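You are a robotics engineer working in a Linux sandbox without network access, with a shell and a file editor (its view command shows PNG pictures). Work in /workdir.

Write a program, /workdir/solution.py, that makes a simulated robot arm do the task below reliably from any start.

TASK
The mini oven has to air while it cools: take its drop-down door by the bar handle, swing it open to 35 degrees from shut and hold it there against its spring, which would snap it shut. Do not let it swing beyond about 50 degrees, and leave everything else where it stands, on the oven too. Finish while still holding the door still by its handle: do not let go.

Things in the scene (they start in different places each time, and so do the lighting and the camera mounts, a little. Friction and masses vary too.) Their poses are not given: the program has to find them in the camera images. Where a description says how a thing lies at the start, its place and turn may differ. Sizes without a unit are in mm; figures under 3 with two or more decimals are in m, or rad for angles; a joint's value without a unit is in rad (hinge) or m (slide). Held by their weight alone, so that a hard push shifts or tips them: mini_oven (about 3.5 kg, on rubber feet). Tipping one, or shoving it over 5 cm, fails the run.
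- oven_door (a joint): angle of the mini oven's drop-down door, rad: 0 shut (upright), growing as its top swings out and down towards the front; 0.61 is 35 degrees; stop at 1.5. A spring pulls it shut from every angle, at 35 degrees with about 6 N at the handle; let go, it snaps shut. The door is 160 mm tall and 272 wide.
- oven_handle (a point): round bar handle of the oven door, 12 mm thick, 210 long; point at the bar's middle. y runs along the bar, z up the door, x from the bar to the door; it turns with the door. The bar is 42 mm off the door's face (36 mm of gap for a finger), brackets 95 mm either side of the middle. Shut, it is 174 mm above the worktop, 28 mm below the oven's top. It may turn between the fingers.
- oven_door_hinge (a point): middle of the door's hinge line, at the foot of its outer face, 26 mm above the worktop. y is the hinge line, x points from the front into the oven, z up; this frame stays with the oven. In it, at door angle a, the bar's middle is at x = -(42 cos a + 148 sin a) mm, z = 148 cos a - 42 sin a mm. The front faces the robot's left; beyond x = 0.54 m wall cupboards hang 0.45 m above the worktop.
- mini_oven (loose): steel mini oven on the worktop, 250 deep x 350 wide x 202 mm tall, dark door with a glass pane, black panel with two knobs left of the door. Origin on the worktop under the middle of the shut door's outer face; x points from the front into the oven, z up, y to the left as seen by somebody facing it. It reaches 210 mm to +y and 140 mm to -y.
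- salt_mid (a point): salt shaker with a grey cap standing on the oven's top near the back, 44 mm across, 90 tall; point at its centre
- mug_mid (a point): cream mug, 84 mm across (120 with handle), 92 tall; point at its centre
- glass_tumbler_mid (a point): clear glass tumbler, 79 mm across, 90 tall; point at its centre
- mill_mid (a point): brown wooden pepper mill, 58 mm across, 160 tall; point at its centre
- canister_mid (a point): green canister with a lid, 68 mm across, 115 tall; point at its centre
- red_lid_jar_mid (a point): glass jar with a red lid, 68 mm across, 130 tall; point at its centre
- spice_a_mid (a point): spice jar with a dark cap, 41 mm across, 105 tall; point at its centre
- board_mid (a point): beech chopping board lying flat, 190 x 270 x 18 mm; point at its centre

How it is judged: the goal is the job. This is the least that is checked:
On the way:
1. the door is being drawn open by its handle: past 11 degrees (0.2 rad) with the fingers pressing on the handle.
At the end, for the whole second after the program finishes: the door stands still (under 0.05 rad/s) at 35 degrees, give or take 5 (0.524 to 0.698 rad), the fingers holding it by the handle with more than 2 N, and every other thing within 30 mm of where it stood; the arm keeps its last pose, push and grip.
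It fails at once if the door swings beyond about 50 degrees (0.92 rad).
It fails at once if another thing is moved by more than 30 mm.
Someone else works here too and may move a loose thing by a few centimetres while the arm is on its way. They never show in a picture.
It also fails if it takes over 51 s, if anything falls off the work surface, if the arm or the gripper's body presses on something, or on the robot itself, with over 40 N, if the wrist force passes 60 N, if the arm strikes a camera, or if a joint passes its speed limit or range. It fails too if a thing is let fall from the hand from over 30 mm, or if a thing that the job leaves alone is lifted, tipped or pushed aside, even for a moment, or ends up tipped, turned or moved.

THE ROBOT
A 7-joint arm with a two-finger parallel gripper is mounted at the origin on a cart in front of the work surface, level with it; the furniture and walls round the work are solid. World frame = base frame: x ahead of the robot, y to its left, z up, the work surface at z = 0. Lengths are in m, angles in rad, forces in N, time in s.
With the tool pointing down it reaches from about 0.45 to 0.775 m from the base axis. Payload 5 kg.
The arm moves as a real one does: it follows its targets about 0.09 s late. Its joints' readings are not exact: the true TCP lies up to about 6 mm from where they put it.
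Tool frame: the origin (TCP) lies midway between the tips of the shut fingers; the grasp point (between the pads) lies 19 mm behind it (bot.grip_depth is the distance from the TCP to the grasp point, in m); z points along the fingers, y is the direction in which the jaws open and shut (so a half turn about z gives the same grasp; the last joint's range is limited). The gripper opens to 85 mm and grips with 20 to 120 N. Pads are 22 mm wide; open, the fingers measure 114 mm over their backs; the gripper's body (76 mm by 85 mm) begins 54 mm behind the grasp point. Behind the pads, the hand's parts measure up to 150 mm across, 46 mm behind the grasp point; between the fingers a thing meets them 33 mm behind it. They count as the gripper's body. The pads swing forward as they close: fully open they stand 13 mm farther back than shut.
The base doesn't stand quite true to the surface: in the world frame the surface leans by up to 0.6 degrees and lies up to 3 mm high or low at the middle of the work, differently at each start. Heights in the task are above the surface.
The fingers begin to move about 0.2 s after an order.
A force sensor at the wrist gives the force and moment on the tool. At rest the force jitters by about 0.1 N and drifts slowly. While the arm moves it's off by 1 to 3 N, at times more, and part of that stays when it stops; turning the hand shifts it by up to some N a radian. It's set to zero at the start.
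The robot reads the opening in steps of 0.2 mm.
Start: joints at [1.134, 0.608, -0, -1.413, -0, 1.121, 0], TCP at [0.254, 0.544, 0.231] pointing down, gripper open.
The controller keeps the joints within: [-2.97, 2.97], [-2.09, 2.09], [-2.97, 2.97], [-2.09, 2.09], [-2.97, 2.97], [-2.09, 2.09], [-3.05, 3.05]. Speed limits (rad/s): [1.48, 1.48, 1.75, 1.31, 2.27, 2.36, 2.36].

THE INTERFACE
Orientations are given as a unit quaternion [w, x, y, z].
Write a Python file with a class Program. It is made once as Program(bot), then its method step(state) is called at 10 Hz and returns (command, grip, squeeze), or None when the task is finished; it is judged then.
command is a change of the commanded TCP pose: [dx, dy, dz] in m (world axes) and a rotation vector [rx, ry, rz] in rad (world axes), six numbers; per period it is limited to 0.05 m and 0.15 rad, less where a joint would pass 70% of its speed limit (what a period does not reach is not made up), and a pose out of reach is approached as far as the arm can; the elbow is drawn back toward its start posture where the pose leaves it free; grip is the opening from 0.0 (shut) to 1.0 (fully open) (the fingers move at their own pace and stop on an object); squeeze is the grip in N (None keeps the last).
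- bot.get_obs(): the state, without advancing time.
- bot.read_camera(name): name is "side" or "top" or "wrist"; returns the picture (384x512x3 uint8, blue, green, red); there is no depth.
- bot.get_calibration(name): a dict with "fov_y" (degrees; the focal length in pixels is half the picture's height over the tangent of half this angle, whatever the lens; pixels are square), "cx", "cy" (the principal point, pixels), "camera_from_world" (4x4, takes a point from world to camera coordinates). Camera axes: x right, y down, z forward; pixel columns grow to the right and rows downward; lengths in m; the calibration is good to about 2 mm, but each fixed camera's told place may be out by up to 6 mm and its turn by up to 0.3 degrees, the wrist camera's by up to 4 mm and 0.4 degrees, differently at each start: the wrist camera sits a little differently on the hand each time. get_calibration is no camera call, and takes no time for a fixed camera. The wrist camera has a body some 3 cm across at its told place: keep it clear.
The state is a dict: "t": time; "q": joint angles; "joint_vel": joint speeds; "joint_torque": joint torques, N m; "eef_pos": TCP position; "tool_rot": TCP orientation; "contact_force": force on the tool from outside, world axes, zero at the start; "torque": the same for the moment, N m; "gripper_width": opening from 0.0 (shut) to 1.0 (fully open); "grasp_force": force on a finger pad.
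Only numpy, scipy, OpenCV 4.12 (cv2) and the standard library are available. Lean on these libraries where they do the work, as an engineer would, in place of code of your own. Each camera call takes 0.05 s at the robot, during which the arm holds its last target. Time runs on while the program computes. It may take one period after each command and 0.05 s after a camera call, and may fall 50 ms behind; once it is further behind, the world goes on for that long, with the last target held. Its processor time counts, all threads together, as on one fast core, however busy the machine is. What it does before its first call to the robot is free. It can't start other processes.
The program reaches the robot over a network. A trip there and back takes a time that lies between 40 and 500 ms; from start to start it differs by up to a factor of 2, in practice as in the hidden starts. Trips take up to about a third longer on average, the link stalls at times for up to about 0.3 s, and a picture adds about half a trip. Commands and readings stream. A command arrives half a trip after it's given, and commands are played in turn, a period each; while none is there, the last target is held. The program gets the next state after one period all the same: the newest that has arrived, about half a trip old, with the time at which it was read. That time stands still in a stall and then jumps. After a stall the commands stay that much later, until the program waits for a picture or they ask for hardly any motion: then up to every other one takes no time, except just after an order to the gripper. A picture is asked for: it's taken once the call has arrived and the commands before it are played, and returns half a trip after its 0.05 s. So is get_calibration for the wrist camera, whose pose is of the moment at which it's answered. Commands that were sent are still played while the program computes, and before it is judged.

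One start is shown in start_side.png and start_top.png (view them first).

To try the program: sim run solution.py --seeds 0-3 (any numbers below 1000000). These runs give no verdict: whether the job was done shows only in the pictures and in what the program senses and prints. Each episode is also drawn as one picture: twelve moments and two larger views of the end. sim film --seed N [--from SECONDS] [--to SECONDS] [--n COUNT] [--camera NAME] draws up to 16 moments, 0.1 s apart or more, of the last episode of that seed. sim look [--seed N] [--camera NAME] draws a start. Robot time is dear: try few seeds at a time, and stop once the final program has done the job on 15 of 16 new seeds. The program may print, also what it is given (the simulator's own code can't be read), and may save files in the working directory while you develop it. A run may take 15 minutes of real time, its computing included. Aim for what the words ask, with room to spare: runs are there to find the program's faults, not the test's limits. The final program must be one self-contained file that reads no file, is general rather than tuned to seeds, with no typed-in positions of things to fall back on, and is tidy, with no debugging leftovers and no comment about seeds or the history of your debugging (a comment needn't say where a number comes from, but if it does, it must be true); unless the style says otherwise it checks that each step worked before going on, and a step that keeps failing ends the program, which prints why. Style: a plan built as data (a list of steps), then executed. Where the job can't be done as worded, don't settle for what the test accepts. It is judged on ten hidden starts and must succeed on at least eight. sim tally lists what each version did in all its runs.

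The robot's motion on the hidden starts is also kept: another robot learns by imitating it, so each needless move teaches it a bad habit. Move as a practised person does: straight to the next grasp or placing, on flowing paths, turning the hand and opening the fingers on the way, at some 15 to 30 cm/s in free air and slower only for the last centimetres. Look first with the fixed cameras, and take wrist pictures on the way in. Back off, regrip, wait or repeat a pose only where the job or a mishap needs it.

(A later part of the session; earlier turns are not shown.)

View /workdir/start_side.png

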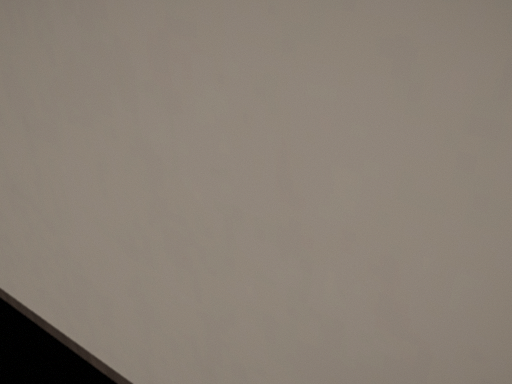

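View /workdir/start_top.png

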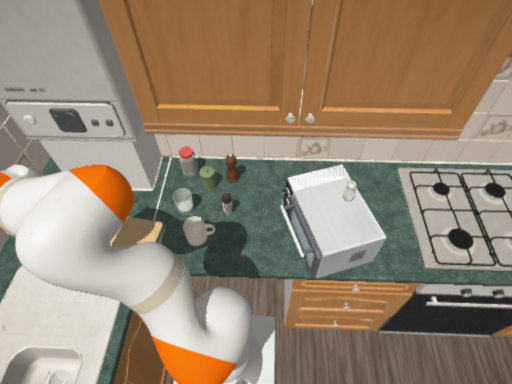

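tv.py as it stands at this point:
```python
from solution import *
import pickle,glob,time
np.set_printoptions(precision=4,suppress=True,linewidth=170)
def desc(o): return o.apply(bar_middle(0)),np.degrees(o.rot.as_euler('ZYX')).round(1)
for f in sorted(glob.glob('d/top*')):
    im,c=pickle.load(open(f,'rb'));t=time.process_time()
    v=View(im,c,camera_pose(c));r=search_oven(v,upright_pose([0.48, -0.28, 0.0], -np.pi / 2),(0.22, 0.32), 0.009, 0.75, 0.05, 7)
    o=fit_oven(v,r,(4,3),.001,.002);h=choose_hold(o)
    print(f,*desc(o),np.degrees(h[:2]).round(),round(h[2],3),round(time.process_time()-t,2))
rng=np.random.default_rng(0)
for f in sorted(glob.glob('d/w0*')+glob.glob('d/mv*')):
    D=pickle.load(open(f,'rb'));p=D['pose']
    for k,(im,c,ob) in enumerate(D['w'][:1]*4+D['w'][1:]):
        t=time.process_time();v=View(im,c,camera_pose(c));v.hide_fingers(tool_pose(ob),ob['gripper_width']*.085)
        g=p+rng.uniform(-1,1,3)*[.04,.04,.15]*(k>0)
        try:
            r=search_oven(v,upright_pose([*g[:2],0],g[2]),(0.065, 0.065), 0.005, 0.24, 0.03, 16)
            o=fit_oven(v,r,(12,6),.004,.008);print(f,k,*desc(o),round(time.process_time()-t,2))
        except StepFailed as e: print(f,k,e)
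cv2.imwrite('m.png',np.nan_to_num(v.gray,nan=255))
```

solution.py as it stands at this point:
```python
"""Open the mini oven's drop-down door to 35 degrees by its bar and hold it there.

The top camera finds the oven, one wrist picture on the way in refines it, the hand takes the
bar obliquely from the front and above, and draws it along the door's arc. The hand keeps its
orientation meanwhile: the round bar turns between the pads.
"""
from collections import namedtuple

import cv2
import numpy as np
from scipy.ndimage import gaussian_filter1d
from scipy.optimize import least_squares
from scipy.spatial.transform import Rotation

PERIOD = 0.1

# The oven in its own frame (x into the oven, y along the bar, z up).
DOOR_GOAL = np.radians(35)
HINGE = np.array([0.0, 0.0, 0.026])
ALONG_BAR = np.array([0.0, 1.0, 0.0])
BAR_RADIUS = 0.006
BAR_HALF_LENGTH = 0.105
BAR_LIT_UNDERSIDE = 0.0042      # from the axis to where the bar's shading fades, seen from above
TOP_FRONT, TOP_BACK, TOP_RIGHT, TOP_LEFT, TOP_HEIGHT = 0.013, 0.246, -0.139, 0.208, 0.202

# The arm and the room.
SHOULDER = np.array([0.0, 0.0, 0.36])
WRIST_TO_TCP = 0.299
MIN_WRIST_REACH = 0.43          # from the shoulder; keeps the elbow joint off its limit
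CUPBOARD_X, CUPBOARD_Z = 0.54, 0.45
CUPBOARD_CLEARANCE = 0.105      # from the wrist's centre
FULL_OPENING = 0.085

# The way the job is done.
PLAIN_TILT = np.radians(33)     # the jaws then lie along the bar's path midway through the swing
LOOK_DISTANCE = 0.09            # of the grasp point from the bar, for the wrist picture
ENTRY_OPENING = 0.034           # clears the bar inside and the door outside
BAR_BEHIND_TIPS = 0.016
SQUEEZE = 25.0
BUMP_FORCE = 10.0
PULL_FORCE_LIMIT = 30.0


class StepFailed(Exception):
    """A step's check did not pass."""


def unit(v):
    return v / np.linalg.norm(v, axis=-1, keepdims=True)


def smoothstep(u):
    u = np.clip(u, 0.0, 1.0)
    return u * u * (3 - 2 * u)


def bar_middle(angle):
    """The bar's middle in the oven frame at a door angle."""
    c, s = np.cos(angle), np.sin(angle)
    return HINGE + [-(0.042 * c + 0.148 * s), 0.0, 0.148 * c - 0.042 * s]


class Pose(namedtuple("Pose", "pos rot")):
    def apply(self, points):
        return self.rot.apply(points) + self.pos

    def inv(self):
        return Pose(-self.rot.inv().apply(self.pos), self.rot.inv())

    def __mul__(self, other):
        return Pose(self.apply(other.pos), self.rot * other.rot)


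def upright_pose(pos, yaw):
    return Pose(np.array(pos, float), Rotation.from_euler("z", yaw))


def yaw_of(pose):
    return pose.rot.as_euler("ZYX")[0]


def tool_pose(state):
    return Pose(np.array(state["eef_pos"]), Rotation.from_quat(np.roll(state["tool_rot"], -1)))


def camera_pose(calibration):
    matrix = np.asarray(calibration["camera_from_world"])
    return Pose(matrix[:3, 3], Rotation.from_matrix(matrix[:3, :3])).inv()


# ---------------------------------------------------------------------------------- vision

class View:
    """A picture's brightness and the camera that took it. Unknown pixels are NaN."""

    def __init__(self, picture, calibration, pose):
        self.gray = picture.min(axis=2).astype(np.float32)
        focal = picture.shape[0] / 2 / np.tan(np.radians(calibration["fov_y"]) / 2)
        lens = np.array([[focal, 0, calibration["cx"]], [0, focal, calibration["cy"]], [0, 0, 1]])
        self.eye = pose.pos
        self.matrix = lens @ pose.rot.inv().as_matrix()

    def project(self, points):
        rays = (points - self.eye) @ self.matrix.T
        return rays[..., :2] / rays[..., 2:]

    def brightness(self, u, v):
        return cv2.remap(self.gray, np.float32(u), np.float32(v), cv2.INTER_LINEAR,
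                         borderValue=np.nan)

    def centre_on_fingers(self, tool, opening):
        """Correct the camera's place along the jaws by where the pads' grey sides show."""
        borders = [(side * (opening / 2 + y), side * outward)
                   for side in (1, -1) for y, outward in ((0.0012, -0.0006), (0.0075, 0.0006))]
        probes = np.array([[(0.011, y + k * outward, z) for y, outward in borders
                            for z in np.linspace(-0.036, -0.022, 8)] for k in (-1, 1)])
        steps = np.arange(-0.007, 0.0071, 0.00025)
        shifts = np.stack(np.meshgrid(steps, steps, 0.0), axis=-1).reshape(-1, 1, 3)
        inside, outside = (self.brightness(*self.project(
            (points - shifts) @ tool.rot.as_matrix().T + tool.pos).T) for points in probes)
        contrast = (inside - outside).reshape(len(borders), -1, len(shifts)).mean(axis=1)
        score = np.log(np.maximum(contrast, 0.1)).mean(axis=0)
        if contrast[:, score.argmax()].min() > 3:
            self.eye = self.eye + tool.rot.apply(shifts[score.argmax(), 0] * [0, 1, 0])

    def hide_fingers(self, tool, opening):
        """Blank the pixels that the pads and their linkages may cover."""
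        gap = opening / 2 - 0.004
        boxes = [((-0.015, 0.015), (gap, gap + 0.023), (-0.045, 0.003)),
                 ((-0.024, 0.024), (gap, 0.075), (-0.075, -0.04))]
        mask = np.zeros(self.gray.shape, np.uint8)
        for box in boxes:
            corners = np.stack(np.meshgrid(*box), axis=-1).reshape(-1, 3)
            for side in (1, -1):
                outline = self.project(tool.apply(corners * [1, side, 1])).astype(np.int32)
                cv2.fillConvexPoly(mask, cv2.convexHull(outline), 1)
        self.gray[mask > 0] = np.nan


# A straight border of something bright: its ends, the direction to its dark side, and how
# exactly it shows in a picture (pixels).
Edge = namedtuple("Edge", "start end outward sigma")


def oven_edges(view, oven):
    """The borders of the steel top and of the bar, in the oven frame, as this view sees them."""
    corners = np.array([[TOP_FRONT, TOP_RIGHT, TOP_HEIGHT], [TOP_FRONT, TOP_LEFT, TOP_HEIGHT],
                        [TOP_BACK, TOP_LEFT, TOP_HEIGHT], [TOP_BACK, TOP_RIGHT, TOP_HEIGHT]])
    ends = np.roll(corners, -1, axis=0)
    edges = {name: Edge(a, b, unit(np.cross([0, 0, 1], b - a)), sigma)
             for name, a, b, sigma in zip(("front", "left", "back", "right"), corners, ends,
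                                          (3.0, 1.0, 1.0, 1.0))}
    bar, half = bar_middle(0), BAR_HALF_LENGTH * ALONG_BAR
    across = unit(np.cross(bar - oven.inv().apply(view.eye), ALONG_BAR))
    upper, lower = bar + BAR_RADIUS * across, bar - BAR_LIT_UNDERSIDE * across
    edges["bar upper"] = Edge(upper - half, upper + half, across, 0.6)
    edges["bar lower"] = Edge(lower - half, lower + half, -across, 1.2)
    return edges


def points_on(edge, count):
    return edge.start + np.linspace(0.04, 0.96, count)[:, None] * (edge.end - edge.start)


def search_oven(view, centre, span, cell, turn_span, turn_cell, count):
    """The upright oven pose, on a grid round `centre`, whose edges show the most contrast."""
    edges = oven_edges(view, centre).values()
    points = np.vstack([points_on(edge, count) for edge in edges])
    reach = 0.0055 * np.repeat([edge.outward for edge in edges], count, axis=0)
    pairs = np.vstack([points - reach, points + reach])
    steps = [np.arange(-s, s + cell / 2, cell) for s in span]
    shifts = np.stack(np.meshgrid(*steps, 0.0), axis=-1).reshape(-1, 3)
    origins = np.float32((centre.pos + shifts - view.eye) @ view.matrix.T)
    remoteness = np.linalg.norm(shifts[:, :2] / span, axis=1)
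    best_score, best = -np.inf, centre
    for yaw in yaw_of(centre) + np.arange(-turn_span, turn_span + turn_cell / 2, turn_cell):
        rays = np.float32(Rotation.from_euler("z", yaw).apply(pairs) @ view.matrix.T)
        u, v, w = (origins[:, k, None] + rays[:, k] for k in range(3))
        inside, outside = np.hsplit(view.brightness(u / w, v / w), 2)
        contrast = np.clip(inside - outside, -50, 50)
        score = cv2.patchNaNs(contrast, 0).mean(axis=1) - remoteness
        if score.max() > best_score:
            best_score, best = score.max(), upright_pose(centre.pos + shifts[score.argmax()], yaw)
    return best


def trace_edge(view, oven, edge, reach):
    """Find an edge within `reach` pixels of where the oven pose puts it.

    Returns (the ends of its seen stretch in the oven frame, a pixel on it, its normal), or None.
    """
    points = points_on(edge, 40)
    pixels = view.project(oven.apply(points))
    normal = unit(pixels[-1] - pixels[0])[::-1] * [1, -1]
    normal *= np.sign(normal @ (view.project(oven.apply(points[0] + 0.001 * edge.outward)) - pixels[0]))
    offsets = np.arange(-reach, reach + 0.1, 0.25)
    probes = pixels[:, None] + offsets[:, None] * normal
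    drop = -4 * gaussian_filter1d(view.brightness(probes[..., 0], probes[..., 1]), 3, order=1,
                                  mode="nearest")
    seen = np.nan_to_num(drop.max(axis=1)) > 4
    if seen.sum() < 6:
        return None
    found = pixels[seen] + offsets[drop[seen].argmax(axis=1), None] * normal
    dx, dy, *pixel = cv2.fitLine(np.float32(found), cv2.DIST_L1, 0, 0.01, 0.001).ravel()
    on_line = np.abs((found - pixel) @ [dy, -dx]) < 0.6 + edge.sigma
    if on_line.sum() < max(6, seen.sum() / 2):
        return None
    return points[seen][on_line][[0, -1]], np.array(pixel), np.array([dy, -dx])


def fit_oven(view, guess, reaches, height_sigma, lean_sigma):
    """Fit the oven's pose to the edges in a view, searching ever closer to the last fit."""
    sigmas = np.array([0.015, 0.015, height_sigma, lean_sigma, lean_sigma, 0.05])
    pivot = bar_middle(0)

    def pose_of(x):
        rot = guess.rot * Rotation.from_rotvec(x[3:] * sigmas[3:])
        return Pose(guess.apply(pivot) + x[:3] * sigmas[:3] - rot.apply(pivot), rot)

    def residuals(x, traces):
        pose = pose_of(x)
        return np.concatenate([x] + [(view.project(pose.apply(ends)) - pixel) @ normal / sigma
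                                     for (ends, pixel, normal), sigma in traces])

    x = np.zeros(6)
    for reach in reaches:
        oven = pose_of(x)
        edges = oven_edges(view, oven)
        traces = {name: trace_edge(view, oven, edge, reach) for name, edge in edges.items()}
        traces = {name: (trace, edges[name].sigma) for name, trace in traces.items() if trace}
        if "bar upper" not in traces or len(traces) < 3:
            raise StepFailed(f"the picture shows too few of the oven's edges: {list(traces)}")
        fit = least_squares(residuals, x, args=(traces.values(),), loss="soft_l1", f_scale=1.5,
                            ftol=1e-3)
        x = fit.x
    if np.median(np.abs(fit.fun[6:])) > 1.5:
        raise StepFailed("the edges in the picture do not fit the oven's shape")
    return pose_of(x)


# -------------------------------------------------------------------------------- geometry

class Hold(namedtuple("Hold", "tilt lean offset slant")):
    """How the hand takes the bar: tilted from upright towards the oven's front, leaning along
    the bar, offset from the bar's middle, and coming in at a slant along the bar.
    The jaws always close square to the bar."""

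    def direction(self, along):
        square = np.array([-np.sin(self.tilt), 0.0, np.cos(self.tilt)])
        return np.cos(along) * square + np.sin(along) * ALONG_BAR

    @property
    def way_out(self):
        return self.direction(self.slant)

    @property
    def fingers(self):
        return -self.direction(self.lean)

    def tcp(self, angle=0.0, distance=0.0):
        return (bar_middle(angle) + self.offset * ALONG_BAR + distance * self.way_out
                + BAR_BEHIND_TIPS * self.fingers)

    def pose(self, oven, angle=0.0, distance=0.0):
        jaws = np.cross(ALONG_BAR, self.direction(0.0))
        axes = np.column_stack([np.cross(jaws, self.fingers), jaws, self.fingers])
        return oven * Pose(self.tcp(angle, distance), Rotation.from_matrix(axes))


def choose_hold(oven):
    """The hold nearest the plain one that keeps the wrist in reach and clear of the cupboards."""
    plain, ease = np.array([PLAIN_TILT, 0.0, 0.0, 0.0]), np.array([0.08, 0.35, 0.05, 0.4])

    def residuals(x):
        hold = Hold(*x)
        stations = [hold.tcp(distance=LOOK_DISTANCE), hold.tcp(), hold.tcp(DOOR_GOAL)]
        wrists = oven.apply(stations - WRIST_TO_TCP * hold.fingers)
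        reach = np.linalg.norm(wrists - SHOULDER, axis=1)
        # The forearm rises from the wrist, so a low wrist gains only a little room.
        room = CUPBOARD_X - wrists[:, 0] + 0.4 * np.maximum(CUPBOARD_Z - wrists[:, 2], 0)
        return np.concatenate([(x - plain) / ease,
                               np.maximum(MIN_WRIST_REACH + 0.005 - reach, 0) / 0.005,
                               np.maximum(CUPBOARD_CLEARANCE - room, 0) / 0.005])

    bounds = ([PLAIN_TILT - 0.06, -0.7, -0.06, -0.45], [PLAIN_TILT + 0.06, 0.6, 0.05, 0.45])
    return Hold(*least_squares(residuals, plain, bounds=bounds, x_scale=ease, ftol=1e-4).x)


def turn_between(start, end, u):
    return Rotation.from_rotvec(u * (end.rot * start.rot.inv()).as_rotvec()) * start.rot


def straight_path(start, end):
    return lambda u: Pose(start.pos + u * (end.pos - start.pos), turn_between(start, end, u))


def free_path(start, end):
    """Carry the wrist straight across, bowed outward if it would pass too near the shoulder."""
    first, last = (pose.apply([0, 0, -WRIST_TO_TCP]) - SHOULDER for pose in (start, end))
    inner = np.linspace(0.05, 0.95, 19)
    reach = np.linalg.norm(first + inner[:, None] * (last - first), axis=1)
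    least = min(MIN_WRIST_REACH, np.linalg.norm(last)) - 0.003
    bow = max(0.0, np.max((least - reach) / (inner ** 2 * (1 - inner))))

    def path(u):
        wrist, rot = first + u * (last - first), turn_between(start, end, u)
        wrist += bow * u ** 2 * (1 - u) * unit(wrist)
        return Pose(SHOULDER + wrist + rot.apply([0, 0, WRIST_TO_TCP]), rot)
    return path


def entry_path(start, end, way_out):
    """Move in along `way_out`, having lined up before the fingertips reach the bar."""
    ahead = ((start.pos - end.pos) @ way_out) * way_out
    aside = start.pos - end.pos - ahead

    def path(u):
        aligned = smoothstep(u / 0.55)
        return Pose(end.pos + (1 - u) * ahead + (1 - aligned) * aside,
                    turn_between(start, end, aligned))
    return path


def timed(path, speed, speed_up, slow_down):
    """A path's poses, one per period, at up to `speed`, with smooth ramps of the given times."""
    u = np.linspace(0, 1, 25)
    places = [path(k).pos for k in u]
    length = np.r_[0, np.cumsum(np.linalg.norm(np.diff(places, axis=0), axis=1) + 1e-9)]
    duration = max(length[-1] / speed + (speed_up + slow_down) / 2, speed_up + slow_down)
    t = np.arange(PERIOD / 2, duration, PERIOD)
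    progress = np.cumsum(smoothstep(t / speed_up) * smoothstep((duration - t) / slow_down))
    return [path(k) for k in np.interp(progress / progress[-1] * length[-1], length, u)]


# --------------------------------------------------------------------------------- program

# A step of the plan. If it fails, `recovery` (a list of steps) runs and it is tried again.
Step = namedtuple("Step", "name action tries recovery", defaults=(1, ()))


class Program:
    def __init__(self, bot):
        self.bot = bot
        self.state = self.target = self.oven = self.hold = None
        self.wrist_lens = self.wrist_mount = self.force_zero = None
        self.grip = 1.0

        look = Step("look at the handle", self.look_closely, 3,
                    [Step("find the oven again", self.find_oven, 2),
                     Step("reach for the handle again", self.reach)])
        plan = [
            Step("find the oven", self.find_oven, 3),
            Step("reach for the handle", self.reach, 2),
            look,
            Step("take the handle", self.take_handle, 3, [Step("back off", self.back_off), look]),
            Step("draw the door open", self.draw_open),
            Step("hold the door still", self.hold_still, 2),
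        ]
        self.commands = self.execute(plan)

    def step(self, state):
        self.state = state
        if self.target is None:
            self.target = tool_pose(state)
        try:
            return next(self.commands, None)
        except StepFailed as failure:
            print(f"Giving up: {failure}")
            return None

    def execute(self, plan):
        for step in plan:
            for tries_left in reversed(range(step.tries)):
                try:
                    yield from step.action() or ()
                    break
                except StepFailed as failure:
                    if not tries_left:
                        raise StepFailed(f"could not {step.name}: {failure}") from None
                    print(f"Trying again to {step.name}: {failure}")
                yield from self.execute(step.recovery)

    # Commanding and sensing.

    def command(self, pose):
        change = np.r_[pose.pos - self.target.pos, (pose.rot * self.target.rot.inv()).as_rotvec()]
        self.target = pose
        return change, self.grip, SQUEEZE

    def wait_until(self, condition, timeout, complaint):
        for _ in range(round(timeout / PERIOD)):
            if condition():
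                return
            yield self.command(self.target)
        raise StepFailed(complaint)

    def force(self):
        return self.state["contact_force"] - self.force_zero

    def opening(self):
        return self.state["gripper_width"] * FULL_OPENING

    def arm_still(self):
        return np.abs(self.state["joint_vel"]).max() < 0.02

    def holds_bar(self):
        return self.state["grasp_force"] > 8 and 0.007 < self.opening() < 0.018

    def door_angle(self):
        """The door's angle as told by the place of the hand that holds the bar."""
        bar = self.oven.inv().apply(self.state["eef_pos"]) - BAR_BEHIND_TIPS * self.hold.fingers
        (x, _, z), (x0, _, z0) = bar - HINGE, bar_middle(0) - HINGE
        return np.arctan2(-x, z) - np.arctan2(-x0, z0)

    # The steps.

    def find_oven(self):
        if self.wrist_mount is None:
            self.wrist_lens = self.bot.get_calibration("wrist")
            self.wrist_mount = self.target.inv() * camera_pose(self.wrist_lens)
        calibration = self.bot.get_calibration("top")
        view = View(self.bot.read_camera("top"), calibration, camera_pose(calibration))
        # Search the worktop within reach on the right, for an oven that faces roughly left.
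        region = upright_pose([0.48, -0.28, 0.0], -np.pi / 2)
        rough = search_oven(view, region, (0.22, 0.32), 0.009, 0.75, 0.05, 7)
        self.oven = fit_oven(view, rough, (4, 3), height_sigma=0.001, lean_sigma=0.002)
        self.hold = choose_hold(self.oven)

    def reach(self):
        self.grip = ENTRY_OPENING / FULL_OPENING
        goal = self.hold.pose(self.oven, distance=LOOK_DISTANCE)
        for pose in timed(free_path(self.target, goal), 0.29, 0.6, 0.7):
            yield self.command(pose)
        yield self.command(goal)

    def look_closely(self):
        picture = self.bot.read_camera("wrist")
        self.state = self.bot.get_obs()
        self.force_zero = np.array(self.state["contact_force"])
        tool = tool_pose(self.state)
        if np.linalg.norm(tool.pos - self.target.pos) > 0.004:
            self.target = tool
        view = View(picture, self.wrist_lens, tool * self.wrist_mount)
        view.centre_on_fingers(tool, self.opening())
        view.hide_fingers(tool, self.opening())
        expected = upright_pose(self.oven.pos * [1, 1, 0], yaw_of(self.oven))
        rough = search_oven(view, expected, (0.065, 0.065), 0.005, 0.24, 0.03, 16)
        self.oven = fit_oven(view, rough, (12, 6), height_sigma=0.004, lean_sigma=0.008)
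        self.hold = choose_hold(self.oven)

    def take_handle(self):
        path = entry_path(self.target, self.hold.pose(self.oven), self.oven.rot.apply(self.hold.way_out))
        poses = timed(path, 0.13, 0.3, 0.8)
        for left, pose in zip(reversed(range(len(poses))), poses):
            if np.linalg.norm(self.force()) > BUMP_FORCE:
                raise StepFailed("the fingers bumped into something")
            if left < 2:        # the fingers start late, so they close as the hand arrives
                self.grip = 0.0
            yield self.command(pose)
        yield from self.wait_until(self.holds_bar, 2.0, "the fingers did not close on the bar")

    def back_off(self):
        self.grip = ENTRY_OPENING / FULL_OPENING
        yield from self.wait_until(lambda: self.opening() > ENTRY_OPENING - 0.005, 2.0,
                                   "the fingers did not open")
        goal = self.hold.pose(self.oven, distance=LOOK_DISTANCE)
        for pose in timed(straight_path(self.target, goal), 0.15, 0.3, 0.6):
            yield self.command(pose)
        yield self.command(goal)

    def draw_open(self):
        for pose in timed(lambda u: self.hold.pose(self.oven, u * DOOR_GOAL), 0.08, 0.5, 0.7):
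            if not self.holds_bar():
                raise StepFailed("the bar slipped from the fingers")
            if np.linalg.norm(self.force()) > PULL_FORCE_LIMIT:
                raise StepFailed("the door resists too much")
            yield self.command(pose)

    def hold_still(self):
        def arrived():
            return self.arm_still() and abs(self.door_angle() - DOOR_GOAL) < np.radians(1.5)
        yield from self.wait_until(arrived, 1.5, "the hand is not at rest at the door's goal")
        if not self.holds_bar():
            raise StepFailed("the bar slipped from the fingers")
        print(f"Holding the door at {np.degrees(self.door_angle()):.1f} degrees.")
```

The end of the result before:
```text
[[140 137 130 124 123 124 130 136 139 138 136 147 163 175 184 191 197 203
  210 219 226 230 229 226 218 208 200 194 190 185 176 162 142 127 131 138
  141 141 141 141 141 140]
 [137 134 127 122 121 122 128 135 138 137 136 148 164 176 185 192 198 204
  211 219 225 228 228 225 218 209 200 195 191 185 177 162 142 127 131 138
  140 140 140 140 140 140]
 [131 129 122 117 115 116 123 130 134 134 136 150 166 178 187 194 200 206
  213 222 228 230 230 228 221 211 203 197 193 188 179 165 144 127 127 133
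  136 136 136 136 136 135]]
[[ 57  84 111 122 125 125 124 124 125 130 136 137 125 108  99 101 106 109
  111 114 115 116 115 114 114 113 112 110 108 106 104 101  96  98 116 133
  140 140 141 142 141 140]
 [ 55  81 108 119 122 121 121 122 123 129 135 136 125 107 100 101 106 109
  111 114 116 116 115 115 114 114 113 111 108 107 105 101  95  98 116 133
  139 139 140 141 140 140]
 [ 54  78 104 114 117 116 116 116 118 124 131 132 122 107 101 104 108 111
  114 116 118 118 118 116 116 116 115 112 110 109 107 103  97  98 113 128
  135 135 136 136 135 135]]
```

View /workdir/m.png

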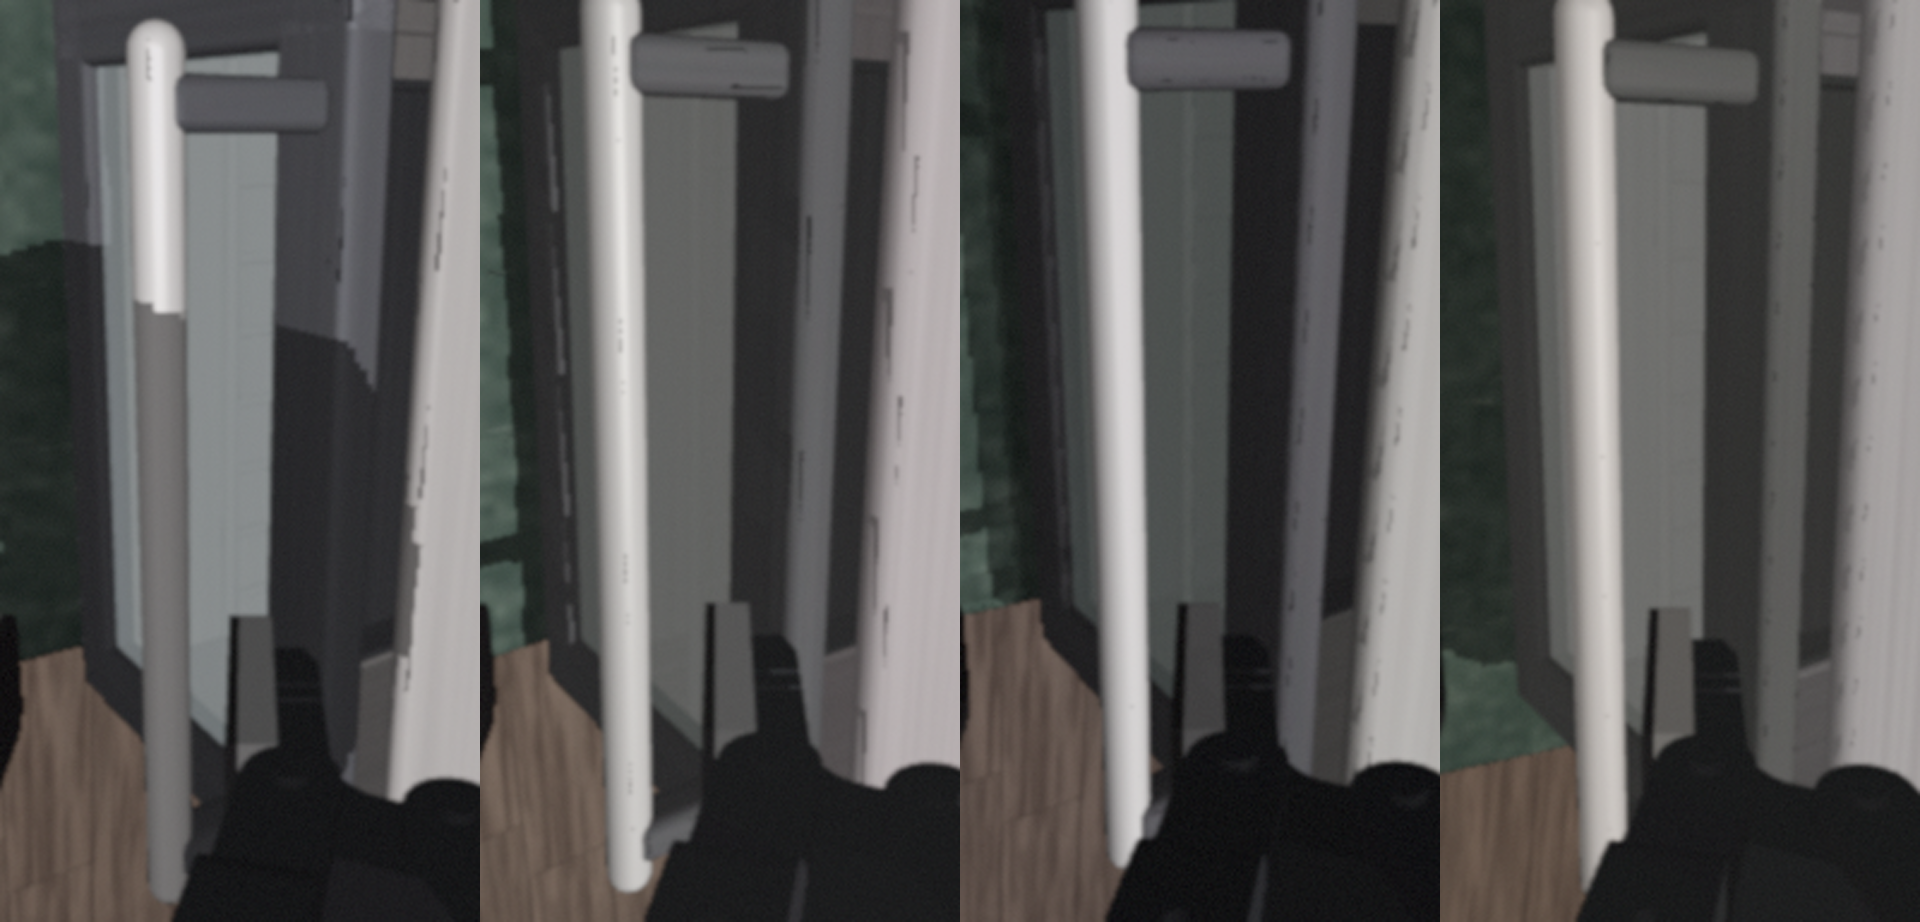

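```bash
cd /workdir; cat > tp.py <<'E'
from solution import *
import pickle,glob
np.set_printoptions(precision=1,suppress=True,linewidth=170)
ims=[]
for f in sorted(glob.glob('d/r0*')):
    D=pickle.load(open(f,'rb'));p,m,h=D['ovens'][-1];o=Pose(p,Rotation.from_matrix(m))
    if len(D['pics'])!=4: continue
    i=[k for k,l in enumerate(D['log']) if l[3] is not None][0];T=Pose(D['log'][i-1][1],tool_pose(D['log'][i+1][0]).rot)
    T=Pose(T.pos,tool_pose(D['log'][i][0]).rot)
    c=D['cw'];mount=tool_pose(D['end']).inv()*camera_pose(c);v=View(D['pics'][1][1],c,T*mount);v.centre_on_fingers(T,.034)
    Y,Z=np.meshgrid(np.arange(.15,-.15,-.001),np.arange(.02,.2,.001),indexing='ij')
    uv=v.project(o.apply(np.c_[0*Y.ravel(),Y.ravel(),Z.ravel()])).reshape(*Y.shape,2)
    g=np.nan_to_num(v.brightness(uv[...,0],uv[...,1]));ims.append(g)
    d=np.diff(g[130:180].mean(0));e=np.diff(g[:,95:115].mean(1))
    print(f,'top',20.5+110+d[110:145].argmin(),'bottom',20.5+10+d[10:35].argmax(),'near',149.5-240-e[240:280].argmin(),'far',149.5-20-e[20:60].argmax())
cv2.imwrite('m.png',np.clip(np.hstack(ims)*1.4,0,255).astype(np.uint8))
E
python3 tp.py
```

View /workdir/m.png

```text
d/r000.pkl top 137.5 bottom 35.5 near -119.5 far 112.5
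d/r001.pkl top 156.5 bottom 53.5 near -121.5 far 105.5
d/r003.pkl top 157.5 bottom 54.5 near -109.5 far 105.5
d/r004.pkl top 157.5 bottom 44.5 near -100.5 far 129.5
d/r005.pkl top 157.5 bottom 54.5 near -105.5 far 129.5
d/r006.pkl top 158.5 bottom 52.5 near -114.5 far 99.5
d/r007.pkl top 157.5 bottom 54.5 near -107.5 far 102.5
d/r009.pkl top 157.5 bottom 54.5 near -101.5 far 129.5
d/r010.pkl top 157.5 bottom 54.5 near -106.5 far 90.5
d/r014.pkl top 158.5 bottom 46.5 near -97.5 far 129.5
d/r015.pkl top 156.5 bottom 52.5 near -100.5 far 105.5
```

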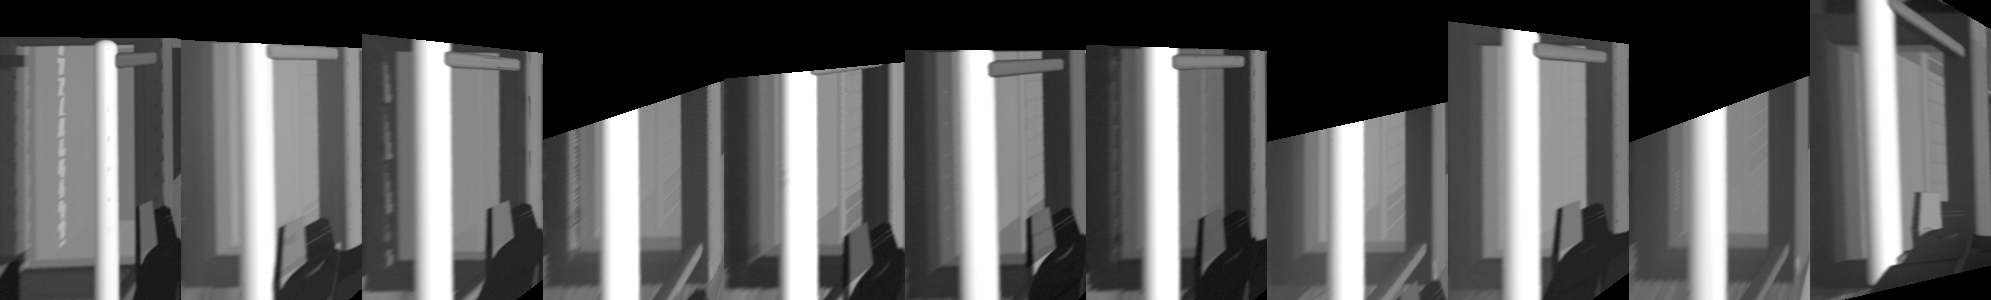

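```bash
cd /workdir; python3 - <<'E'
t=open('solution.py').read()
a=t.index('# A straight border');b=t.index('def points_on')
t=t[:a]+'''# A straight border: its ends, the direction to its outer (darker) side, how exactly it shows
# in a picture (pixels), and whether shadow may make its inner side the darker one.
Edge = namedtuple("Edge", "start end outward sigma may_flip", defaults=(False,))


def oven_edges(view, oven):
    """The borders of the top, the bar and the pane, in the oven frame, as this view sees them."""
    x, y, z = np.eye(3)
    front, back = TOP_FRONT * x + TOP_HEIGHT * z, TOP_BACK * x + TOP_HEIGHT * z
    left, right = TOP_LEFT * y, TOP_RIGHT * y
    eye, bar, half = oven.inv().apply(view.eye), bar_middle(0), BAR_HALF_LENGTH * y
    across = unit(np.cross(bar - eye, y))
    upper, lower = bar + BAR_RADIUS * across, bar - BAR_LIT_UNDERSIDE * across
    edges = {
        "top front": Edge(front + right, front + left, -x, 3.0),
        "top back": Edge(back + right, back + left, x, 1.0),
        "top left": Edge(front + left, back + left, y, 1.0),
        "top right": Edge(front + right, back + right, -y, 1.0),
        "bar upper": Edge(upper - half, upper + half, across, 0.8, True),
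        "bar lower": Edge(lower - half, lower + half, -across, 1.5, True),
    }
    if unit(eye - bar)[0] < -0.25 and np.linalg.norm(eye - bar) < 0.5:    # the pane shows well
        head, foot, side = PANE_TOP * z, PANE_BOTTOM * z, PANE_HALF_WIDTH * y
        edges["pane top"] = Edge(head - side, head + side, z, 0.8)
        edges["pane left"] = Edge(foot + side, head + side, y, 2.0)
        edges["pane right"] = Edge(foot - side, head - side, -y, 2.0)
    return edges


'''+t[b:]
t=t.replace("0.208, 0.202\n","0.208, 0.202\nPANE_TOP, PANE_BOTTOM, PANE_HALF_WIDTH = 0.1575, 0.054, 0.107\n")
t=t.replace("    pairs = np.vstack([points - reach, points + reach])\n","    pairs = np.vstack([points - reach, points + reach])\n    flipped = np.repeat(np.float32([-0.7 if edge.may_flip else 1 for edge in edges]), count)\n")
t=t.replace("        score = cv2.patchNaNs(contrast, 0).mean(axis=1) - remoteness","        contrast = np.maximum(contrast, flipped * contrast)\n        score = cv2.patchNaNs(contrast, 0).mean(axis=1) - remoteness")
t=t.replace("    seen = np.nan_to_num(drop","    if edge.may_flip:\n        drop = np.abs(drop)\n    seen = np.nan_to_num(drop")
t=t.replace('''if "bar upper" not in traces or len(traces) < 3:''','''if len(traces) < 3 or not traces.keys() & {"bar upper", "pane top"}:''')
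t=t.replace("rough, (12, 6), height","rough, (12, 7, 5), height")
t=t.replace('''        look = Step("look at the handle", self.look_closely, 3,
                    [Step("find the oven again", self.find_oven, 2),
                     Step("reach for the handle again", self.reach)])''','''        look = Step("look at the handle", self.look_closely, 2,
                    [Step("find the oven again", self.find_oven, 2),
                     Step("get a wider view", lambda: self.reach(LOOK_DISTANCE + 0.04))])''')
t=t.replace('Step("reach for the handle", self.reach, 2)','Step("reach for the handle", self.reach)').replace('self.hold_still, 2)','self.hold_still)')
t=t.replace('''    def reach(self):
        self.grip = ENTRY_OPENING / FULL_OPENING
        goal = self.hold.pose(self.oven, distance=LOOK_DISTANCE)''','''    def reach(self, distance=LOOK_DISTANCE):
        self.grip = ENTRY_OPENING / FULL_OPENING
        goal = self.hold.pose(self.oven, distance=distance)''')
open('solution.py','w').write(t)
E
cat > tw.py <<'E'
from solution import *
import solution,pickle,glob,time,sys
np.set_printoptions(precision=1,suppress=True,linewidth=170)
rng=np.random.default_rng(0);last=[]
ls=solution.least_squares
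def spy(f,x,**k):
    r=ls(f,x,**k)
    if 'args' in k: last[:]=[r]
    return r
solution.least_squares=spy
def cases():
  for f in sorted(glob.glob('d/r*')):
    D=pickle.load(open(f,'rb'));p,m,h=D['ovens'][-1];o=Pose(p,Rotation.from_matrix(m))
    i=[k for k,l in enumerate(D['log']) if l[3] is not None][0];T=Pose(D['log'][i-1][1],tool_pose(D['log'][i][0]).rot)
    c=D['cw'];yield f,D['pics'][1][1],c,T,T*(tool_pose(D['end']).inv()*camera_pose(c)),o,Hold(*h).pose(o).rot
  for f in sorted(glob.glob('d/mv*')):
    D=pickle.load(open(f,'rb'));p=D['pose']
    for im,c,ob in D['w']: yield f,im,c,tool_pose(ob),camera_pose(c),upright_pose([*p[:2],0],p[2]),tool_pose(ob).rot
for f,im,c,T,C,o,R in cases():
    v=View(im,c,C);v.centre_on_fingers(T,.034);v.hide_fingers(T,.034);E=[];fail=0
    for k in range(8):
        g=np.r_[o.pos[:2],yaw_of(o)]+rng.uniform(-1,1,3)*[.045,.045,.17]*(k>0);t=time.process_time()
        try: r=fit_oven(v,search_oven(v,upright_pose([*g[:2],0],g[2]),(0.065, 0.065), 0.005, 0.24, 0.03, 16),(12,7,5),.004,.008)
        except StepFailed as e: fail+=1;print(e);continue
        d=(r.apply(bar_middle(0))-o.apply(bar_middle(0)))*1e3;a=o.rot.apply(ALONG_BAR);j=R.apply([0,1,0]);E.append([d@a,d@j,d@np.cross(a,j),np.degrees(yaw_of(r)-yaw_of(o))])
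        if k==0: names=[n for n,e in oven_edges(v,r).items() if trace_edge(v,r,e,5)];res=last[0].fun[6:]
    E=np.array(E);print(f,E[0],'spread',abs(E-E[0]).max(0),fail,'%.2f'%(time.process_time()-t),[n[0]+n.split()[1][:2] for n in names],res.reshape(-1,2).mean(1))
E
OMP_NUM_THREADS=1 python3 tw.py
```

```text
Traceback (most recent call last):
  File "/workdir/tw.py", line 19, in <module>
    for f,im,c,T,C,o,R in cases():
                          ~~~~~^^
  File "/workdir/tw.py", line 15, in cases
    c=D['cw'];yield f,D['pics'][1][1],c,T,T*(tool_pose(D['end']).inv()*camera_pose(c)),o,Hold(*h).pose(o).rot
                                                                                         ~~~~^^^^
TypeError: Hold.__new__() missing 1 required positional argument: 'slant'
```

```bash
cd /workdir; sed -i 's/Hold(\*h).pose(o).rot/T.rot/' tw.py; OMP_NUM_THREADS=1 python3 tw.py
```

```text
d/r000.pkl [-1.4 -2.  -3.4 -0.3] spread [0.1 0.  0.2 0.1] 0 0.12 ['tfr', 'tba', 'bup', 'blo', 'pto', 'ple', 'pri'] [-1.2 -0.1 -0.6  0.1  0.2 -0.2  0.4]
d/r001.pkl [ 0.8 -0.5 -0.1  0.6] spread [1.3 0.  0.9 0.1] 0 0.12 ['tfr', 'tri', 'bup', 'blo', 'pto', 'pri'] [ 0.4  0.   0.3 -0.2  0.1 -0. ]
d/r002.pkl [-7.6 -0.3 -1.5  0.2] spread [20.2  0.1  1.5  0.1] 0 0.13 ['tfr', 'bup', 'blo', 'pto', 'ple', 'pri'] [-1.  -0.3  1.4  0.7 -0.1]
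d/r003.pkl [-9.4 -0.5 -0.1  0.3] spread [6.6 0.1 0.2 0.2] 0 0.08 ['tfr', 'bup', 'blo', 'pto', 'ple', 'pri'] [-0.4 -0.3  0.6  0.1 -0.1  0.1]
d/r004.pkl [ 6.1 -0.  -1.6  0.1] spread [3.2 0.1 2.3 0.1] 0 0.11 ['tfr', 'tri', 'bup', 'blo', 'pto', 'pri'] [ 0.   0.2 -0.2  0.7 -0.  -0.4]
d/r005.pkl [ 0.1  0.  -0.6  0.2] spread [0.8 0.1 0.2 0.1] 0 0.12 ['tfr', 'tri', 'bup', 'blo', 'pto', 'pri'] [-0.5 -0.2 -0.   0.4  0.4  0.8]
d/r006.pkl [-12.   -0.3  -2.3   0.5] spread [5.8 0.2 1.2 0.1] 0 0.11 ['tfr', 'bup', 'blo', 'pto', 'ple', 'pri'] [-0.4 -0.1  0.9  0.6  0.4]
d/r007.pkl [-1.5 -0.  -0.3  0.2] spread [4.2 0.1 0.8 0.2] 0 0.12 ['tfr', 'tri', 'bup', 'blo', 'pto', 'pri'] [ 0.3 -0.1 -0.1  0.6  0.3  0.5]
d/r009.pkl [ 5.3  0.1 -1.6 -0.1] spread [0.5 0.  0.5 0. ] 0 0.11 ['tfr', 'tri', 'bup', 'blo', 'pto', 'pri'] [ 0.1  0.2  0.   0.2 -0.  -0.4]
d/r010.pkl [-2.3  0.  -0.8  0.2] spread [0.  0.1 0.3 0. ] 0 0.11 ['tfr', 'bup', 'blo', 'pto', 'ple', 'pri'] [ 0.2  0.1 -0.1  0.1 -0.   0. ]
d/r014.pkl [ 9.4  0.3 -3.1  0.1] spread [1.3 0.  0.5 0.1] 0 0.11 ['tfr', 'tri', 'bup', 'blo', 'pto', 'pri'] [-0.6  0.2  0.   0.6  0.3 -0.6]
d/r015.pkl [-7.  -1.  -3.   1.3] spread [29.9  0.2  0.5  0. ] 0 0.12 ['tfr', 'bup', 'blo', 'pto', 'ple'] [-0.1  0.1 -0.1 -0.1  0. ]
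d/mv008.pkl [ 0.2  0.1 -2.  -0.8] spread [0.6 0.  0.3 0.1] 0 0.17 ['tfr', 'tba', 'tri', 'bup', 'blo', 'pto', 'pri'] [-1.2  0.1  0.1 -0.1  0.3  0.3 -0. ]
d/mv008.pkl [-11.    0.3  -0.7   0.4] spread [14.5  1.1  4.2  1.3] 0 0.13 ['tfr', 'tba', 'tri', 'bup', 'blo', 'pto', 'ple'] [ 0.5  1.  -0.9  0.3  1.7 -1.2  0.8]
d/mv008.pkl [-1.6 -2.5 -6.1 -0.4] spread [0.3 0.  0.4 0.1] 0 0.15 ['tfr', 'tba', 'tri', 'bup', 'blo', 'pto', 'pri'] [-0.9  0.1  0.2  0.   0.4 -0.3 -0.4]
d/mv008.pkl [ 1.7 -4.9 -7.3 -0.7] spread [0.7 0.1 0.4 0.1] 0 0.14 ['tfr', 'tba', 'tri', 'bup', 'blo', 'pto', 'pri'] [-1.2  0.4  0.2  0.9  1.2 -4.9 -0.2]
d/mv008.pkl [ 0.6  0.5 -1.3 -0.9] spread [4.3 0.4 1.5 0.5] 0 0.12 ['tfr', 'tba', 'tri', 'bup', 'blo', 'pto'] [-0.6  0.5 -0.   0.3  1.  -1.1]
d/mv008.pkl [ 1.4  2.1 -1.2 -0.7] spread [2.6 0.2 2.3 0.1] 0 0.11 ['tfr', 'tba', 'bup', 'blo', 'pto', 'pri'] [-1.2  0.2 -0.3  0.6  0.3  0.1]
d/mv015.pkl [3.  4.4 7.6 0.2] spread [0.2 0.  0.2 0.1] 0 0.13 ['tfr', 'tba', 'tle', 'bup', 'blo', 'pto', 'ple', 'pri'] [-0.5  0.4 -0.2 -0.3 -0.2 -0.3  0.5 -0.1]
d/mv015.pkl [-9.3  7.2 -4.9  0. ] spread [8.9 1.8 8.2 0.3] 0 0.11 ['tfr', 'tba', 'tle', 'bup', 'blo', 'pto', 'ple'] [-0.  -0.2 -0.3  0.6 -0.6 -0.4  0.6]
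d/mv015.pkl [-4.2  1.2 -3.6  0.4] spread [2.8 0.5 3.2 0.2] 0 0.11 ['tfr', 'tba', 'tle', 'bup', 'blo', 'pto', 'ple', 'pri'] [-0.1  0.9 -0.7 -0.2 -0.   0.6  0.9  0.5]
d/mv015.pkl [-4.2 -2.4  1.1  0.2] spread [0.6 0.1 0.4 0.1] 0 0.11 ['tfr', 'tle', 'bup', 'blo', 'pto', 'ple'] [ 0.7 -0.1 -0.2 -0.9  0.7  0.2]
d/mv015.pkl [-0.2  4.   9.5  0.3] spread [0.4 0.1 0.6 0.1] 0 0.12 ['tfr', 'tle', 'bup', 'blo', 'pto', 'ple'] [ 0.3 -0.  -0.1 -1.1  0.8  0.2]
d/mv015.pkl [-0.   6.6  6.6  0.2] spread [0.1 0.  0.2 0. ] 0 0.14 ['tfr', 'tle', 'bup', 'blo', 'pto', 'ple'] [-0.1  0.1  0.  -0.2 -0.1 -0.2]
/workdir/solution.py:189: RuntimeWarning: divide by zero encountered in divide
  inside, outside = np.hsplit(view.brightness(u / w, v / w), 2)
```

```bash
cd /workdir; python3 - <<'E'
t=open('solution.py').read()
t=t.replace('''    if unit(eye - bar)[0] < -0.25 and np.linalg.norm(eye - bar) < 0.5:    # the pane shows well
''','''    if np.linalg.norm(eye - bar) < 0.5:     # details that show only from near by
        for name, end in (("bar left", half), ("bar right", -half)):
            outward = unit(np.cross(across, bar + end - eye))
            outward *= np.sign(outward @ end)
            tip = bar + end + BAR_RADIUS * outward
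            edges[name] = Edge(tip - 0.002 * across, tip + 0.002 * across, outward, 2.0)
''')
t=t.replace('''        return rays[..., :2] / rays[..., 2:]''','''        return rays[..., :2] / np.maximum(rays[..., 2:], 1e-3)''')
t=t.replace('''        inside, outside = np.hsplit(view.brightness(u / w, v / w), 2)''','''        w = np.maximum(w, 1e-3)
        inside, outside = np.hsplit(view.brightness(u / w, v / w), 2)''')
t=t.replace('''    pixels = view.project(oven.apply(points))
    normal''','''    pixels = view.project(oven.apply(points))
    in_view = np.all((pixels >= 0) & (pixels < view.gray.shape[::-1]), axis=1)
    if in_view.sum() < 6:
        return None
    points, pixels = points[in_view], pixels[in_view]
    normal''')
open('solution.py','w').write(t)
E
OMP_NUM_THREADS=1 python3 tw.py; OMP_NUM_THREADS=1 python3 tv.py 2>&1| head -20
```

```text
d/r000.pkl [-1.5 -1.9 -6.2 -0.3] spread [0.1 0.  0.1 0. ] 0 0.15 ['tfr', 'tba', 'bup', 'blo', 'bri', 'pto', 'ple', 'pri'] [-1.2 -0.4 -0.6 -0.   1.   0.2 -0.2 -0.7]
d/r001.pkl [-17.   -0.6  -0.3   0.5] spread [18.1  0.1  0.2  0.1] 0 0.14 ['tfr', 'bup', 'blo', 'pto', 'ple'] [ 0.4  0.3 -0.2  0.1 -0. ]
d/r002.pkl [-14.2  -0.4  -1.4   0.1] spread [4.8 0.1 2.4 0.2] 0 0.12 ['tfr', 'bup', 'blo', 'ble', 'pto', 'ple', 'pri'] [-0.9 -0.3  1.4 -0.3  0.6  0.5 -0.6]
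d/r003.pkl [-9.1 -0.5  1.7  0.3] spread [0.1 0.  0.1 0. ] 0 0.14 ['tfr', 'bup', 'blo', 'bri', 'pto', 'ple', 'pri'] [-0.2 -0.3  0.8 -0.2  0.2  0.   0.4]
d/r004.pkl [ 6.1 -0.  -1.6  0.1] spread [1.2 0.  0.4 0.1] 0 0.13 ['tfr', 'tri', 'bup', 'blo', 'pto', 'pri'] [ 0.   0.2 -0.2  0.7 -0.  -0.4]
d/r005.pkl [-2.8  0.1 -1.4  0.4] spread [0.9 0.1 1.1 0.1] 0 0.16 ['tfr', 'tri', 'bup', 'blo', 'bri', 'pto', 'pri'] [-0.4 -0.4 -0.   0.4  0.5  0.5  0.3]
d/r006.pkl [-17.8  -0.5   1.1   0.5] spread [0.  0.  0.1 0. ] 0 0.15 ['tfr', 'bup', 'blo', 'bri', 'pto', 'ple', 'pri'] [-0.1  0.   1.1 -0.2  0.8  0.3  0.5]
the edges in the picture do not fit the oven's shape
the edges in the picture do not fit the oven's shape
d/r007.pkl [-1.5 -0.  -0.3  0.2] spread [60.3  0.4  0.9  0.2] 2 0.15 ['tfr', 'tri', 'bup', 'blo', 'pto', 'pri'] [ 0.3 -0.1 -0.1  0.6  0.3  0.5]
d/r009.pkl [ 2.4  0.1 -1.7  0.2] spread [0.7 0.  0.4 0.1] 0 0.13 ['tfr', 'tri', 'bup', 'blo', 'bri', 'pto', 'pri'] [ 0.1 -0.2  0.1  0.3  0.8  0.1 -1. ]
d/r010.pkl [-2.3  0.  -0.8  0.2] spread [15.7  0.1  1.   0.1] 0 0.14 ['tfr', 'bup', 'blo', 'pto', 'ple', 'pri'] [ 0.2  0.1 -0.1  0.1 -0.   0. ]
d/r014.pkl [ 6.7  0.3 -3.5  0.3] spread [2.4 0.1 1.4 0.1] 0 0.16 ['tfr', 'tri', 'bup', 'blo', 'pto', 'pri'] [-0.5 -0.2  0.1  0.6  1.1  0.4 -1.3]
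d/r015.pkl [-4.4 -1.  -4.2  1.1] spread [0.2 0.  0.2 0. ] 0 0.16 ['tfr', 'bup', 'blo', 'ble', 'pto', 'ple'] [-0.   0.2 -0.1 -0.6 -0.4  1.1]
d/mv008.pkl [ 0.4  0.1 -2.3 -0.8] spread [0.5 0.1 0.2 0.1] 0 0.14 ['tfr', 'tba', 'tri', 'bup', 'blo', 'pto', 'pri'] [-1.2  0.1  0.1 -0.1  0.3  0.3 -0. ]
d/mv008.pkl [-25.5   0.1   0.8   1.6] spread [1.3 1.1 5.9 2.2] 0 0.20 ['tfr', 'tba', 'tri', 'bup', 'blo', 'pto', 'ple'] [ 0.6  2.4 -1.3  0.5  1.6 -1.3  1. ]
d/mv008.pkl [-3.2 -2.4 -6.5 -0.3] spread [0.6 0.1 0.6 0.1] 0 0.16 ['tfr', 'tba', 'tri', 'bup', 'blo', 'bri', 'pto', 'pri'] [-1.   0.2 -0.1  0.1  0.4  0.6 -0.3 -0.8]
d/mv008.pkl [ 1.7 -4.9 -7.3 -0.7] spread [0.7 0.1 0.4 0.1] 0 0.16 ['tfr', 'tba', 'tri', 'bup', 'blo', 'pto', 'pri'] [-1.2  0.4  0.2  0.9  1.2 -4.9 -0.2]
d/mv008.pkl [-5.1  0.9  0.5 -0.3] spread [1.4 0.1 0.7 0.1] 0 0.15 ['tfr', 'tba', 'tri', 'bup', 'blo', 'pto'] [-0.8  0.6 -0.1  0.4  0.9 -1.2]
d/mv008.pkl [-24.8   2.2  -3.3  -0.6] spread [26.5  0.4  2.9  0.1] 0 0.16 ['tfr', 'tba', 'bup', 'blo', 'pto', 'ple'] [-0.3  0.1 -0.1  0.5  0.3 -0. ]
d/mv015.pkl [ 4.2  4.4  6.3 -0.1] spread [0.2 0.  0.1 0.1] 0 0.17 ['tfr', 'tba', 'tle', 'bup', 'blo', 'ble', 'pto', 'ple', 'pri'] [-0.3  0.4 -0.1 -0.3 -0.2 -0.6 -0.3  1.   0. ]
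d/mv015.pkl [2.4 5.3 3.3 0.1] spread [0.3 0.1 0.3 0.1] 0 0.20 ['tfr', 'tba', 'tle', 'bup', 'blo', 'ble', 'pto', 'ple'] [ 0.7  0.5  0.  -0.2 -1.5 -0.6  0.7  1.1]
d/mv015.pkl [ 0.6  0.8 -0.7  0.1] spread [0.1 0.  0.3 0. ] 0 0.17 ['tfr', 'tba', 'tle', 'bup', 'blo', 'ble', 'pto', 'ple', 'pri'] [-0.3  0.4 -0.1 -0.3 -0.1 -0.6  0.4  0.5  0.6]
d/mv015.pkl [ 0.2 -2.3  3.  -0.3] spread [1.2 0.6 2.7 0.5] 0 0.15 ['tfr', 'tle', 'bup', 'blo', 'ble', 'pto', 'ple'] [ 0.6  0.1 -0.2 -0.8 -0.8  0.7  0.9]
d/mv015.pkl [ 3.7  3.9  9.6 -0.1] spread [0.2 0.1 0.4 0.1] 0 0.15 ['tfr', 'tle', 'bup', 'blo', 'ble', 'pto', 'ple'] [ 0.2  0.1 -0.1 -1.1 -0.5  0.7  0.6]
d/mv015.pkl [ 3.   6.6  5.4 -0.2] spread [0.3 0.  0.2 0. ] 0 0.16 ['tfr', 'tle', 'bup', 'blo', 'ble', 'pto', 'ple'] [ 0.   0.2 -0.  -0.6 -0.7 -0.   0.8]
[ WARN:0@7.776] global loadsave.cpp:1063 imwrite_ Unsupported depth image for selected encoder is fallbacked to CV_8U.
d/top000.pkl [ 0.4347 -0.2366  0.1741] [-85.2  -0.    0. ] [33.  3.] 0.004 0.27
d/top001.pkl [ 0.4368 -0.2221  0.174 ] [-85.2  -0.   -0. ] [33.  3.] 0.004 0.24
d/top002.pkl [ 0.438  -0.3062  0.1741] [-88.  -0.   0.] [33.  0.] 0.0 0.23
d/top003.pkl [ 0.4354 -0.3056  0.1741] [-92.4  -0.    0. ] [33. -1.] -0.002 0.26
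d/top004.pkl [ 0.386  -0.2443  0.174 ] [-66.1  -0.   -0. ] [34. 28.] 0.015 0.25
d/top005.pkl [ 0.4112 -0.1801  0.174 ] [-76.3   0.    0. ] [33. 12.] 0.016 0.25
d/top006.pkl [ 0.4156 -0.3772  0.1742] [-79.3  -0.    0. ] [33.  6.] 0.008 0.25
d/top007.pkl [ 0.43   -0.2092  0.1741] [-85.4  -0.    0. ] [33.  4.] 0.005 0.26
d/top008.pkl [ 0.446  -0.1911  0.1741] [-78.2  -0.    0. ] [33.  6.] 0.007 0.25
d/top009.pkl [ 0.4644 -0.2776  0.1742] [-63.6  -0.    0. ] [36. 21.] -0.026 0.25
d/top010.pkl [ 0.4777 -0.3776  0.1741] [-83.7  -0.    0. ] [33. -3.] -0.004 0.24
d/top011.pkl [ 0.4259 -0.3068  0.1741] [-90.8  -0.    0. ] [33.  0.] 0.0 0.23
d/top012.pkl [ 0.4456 -0.211   0.1741] [-81.1  -0.    0. ] [33.  4.] 0.005 0.24
d/top013.pkl [ 0.455  -0.2149  0.1741] [-83.1  -0.    0. ] [33.  1.] 0.002 0.25
d/top014.pkl [ 0.3807 -0.2899  0.1742] [-64.  -0.   0.] [34. 31.] 0.015 0.24
d/top015.pkl [ 0.5422 -0.3017  0.1741] [-113.    0.   -0.] [ 32. -29.] -0.037 0.25
d/top016.pkl [ 0.415  -0.283   0.1742] [-65.2  -0.    0. ] [34. 26.] -0.004 0.26
d/top017.pkl [ 0.4127 -0.3216  0.174 ] [-81.6  -0.    0. ] [33.  8.] 0.01 0.24
d/top018.pkl [ 0.4541 -0.1829  0.1741] [-92.4  -0.    0. ] [33. -4.] -0.005 0.24
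```

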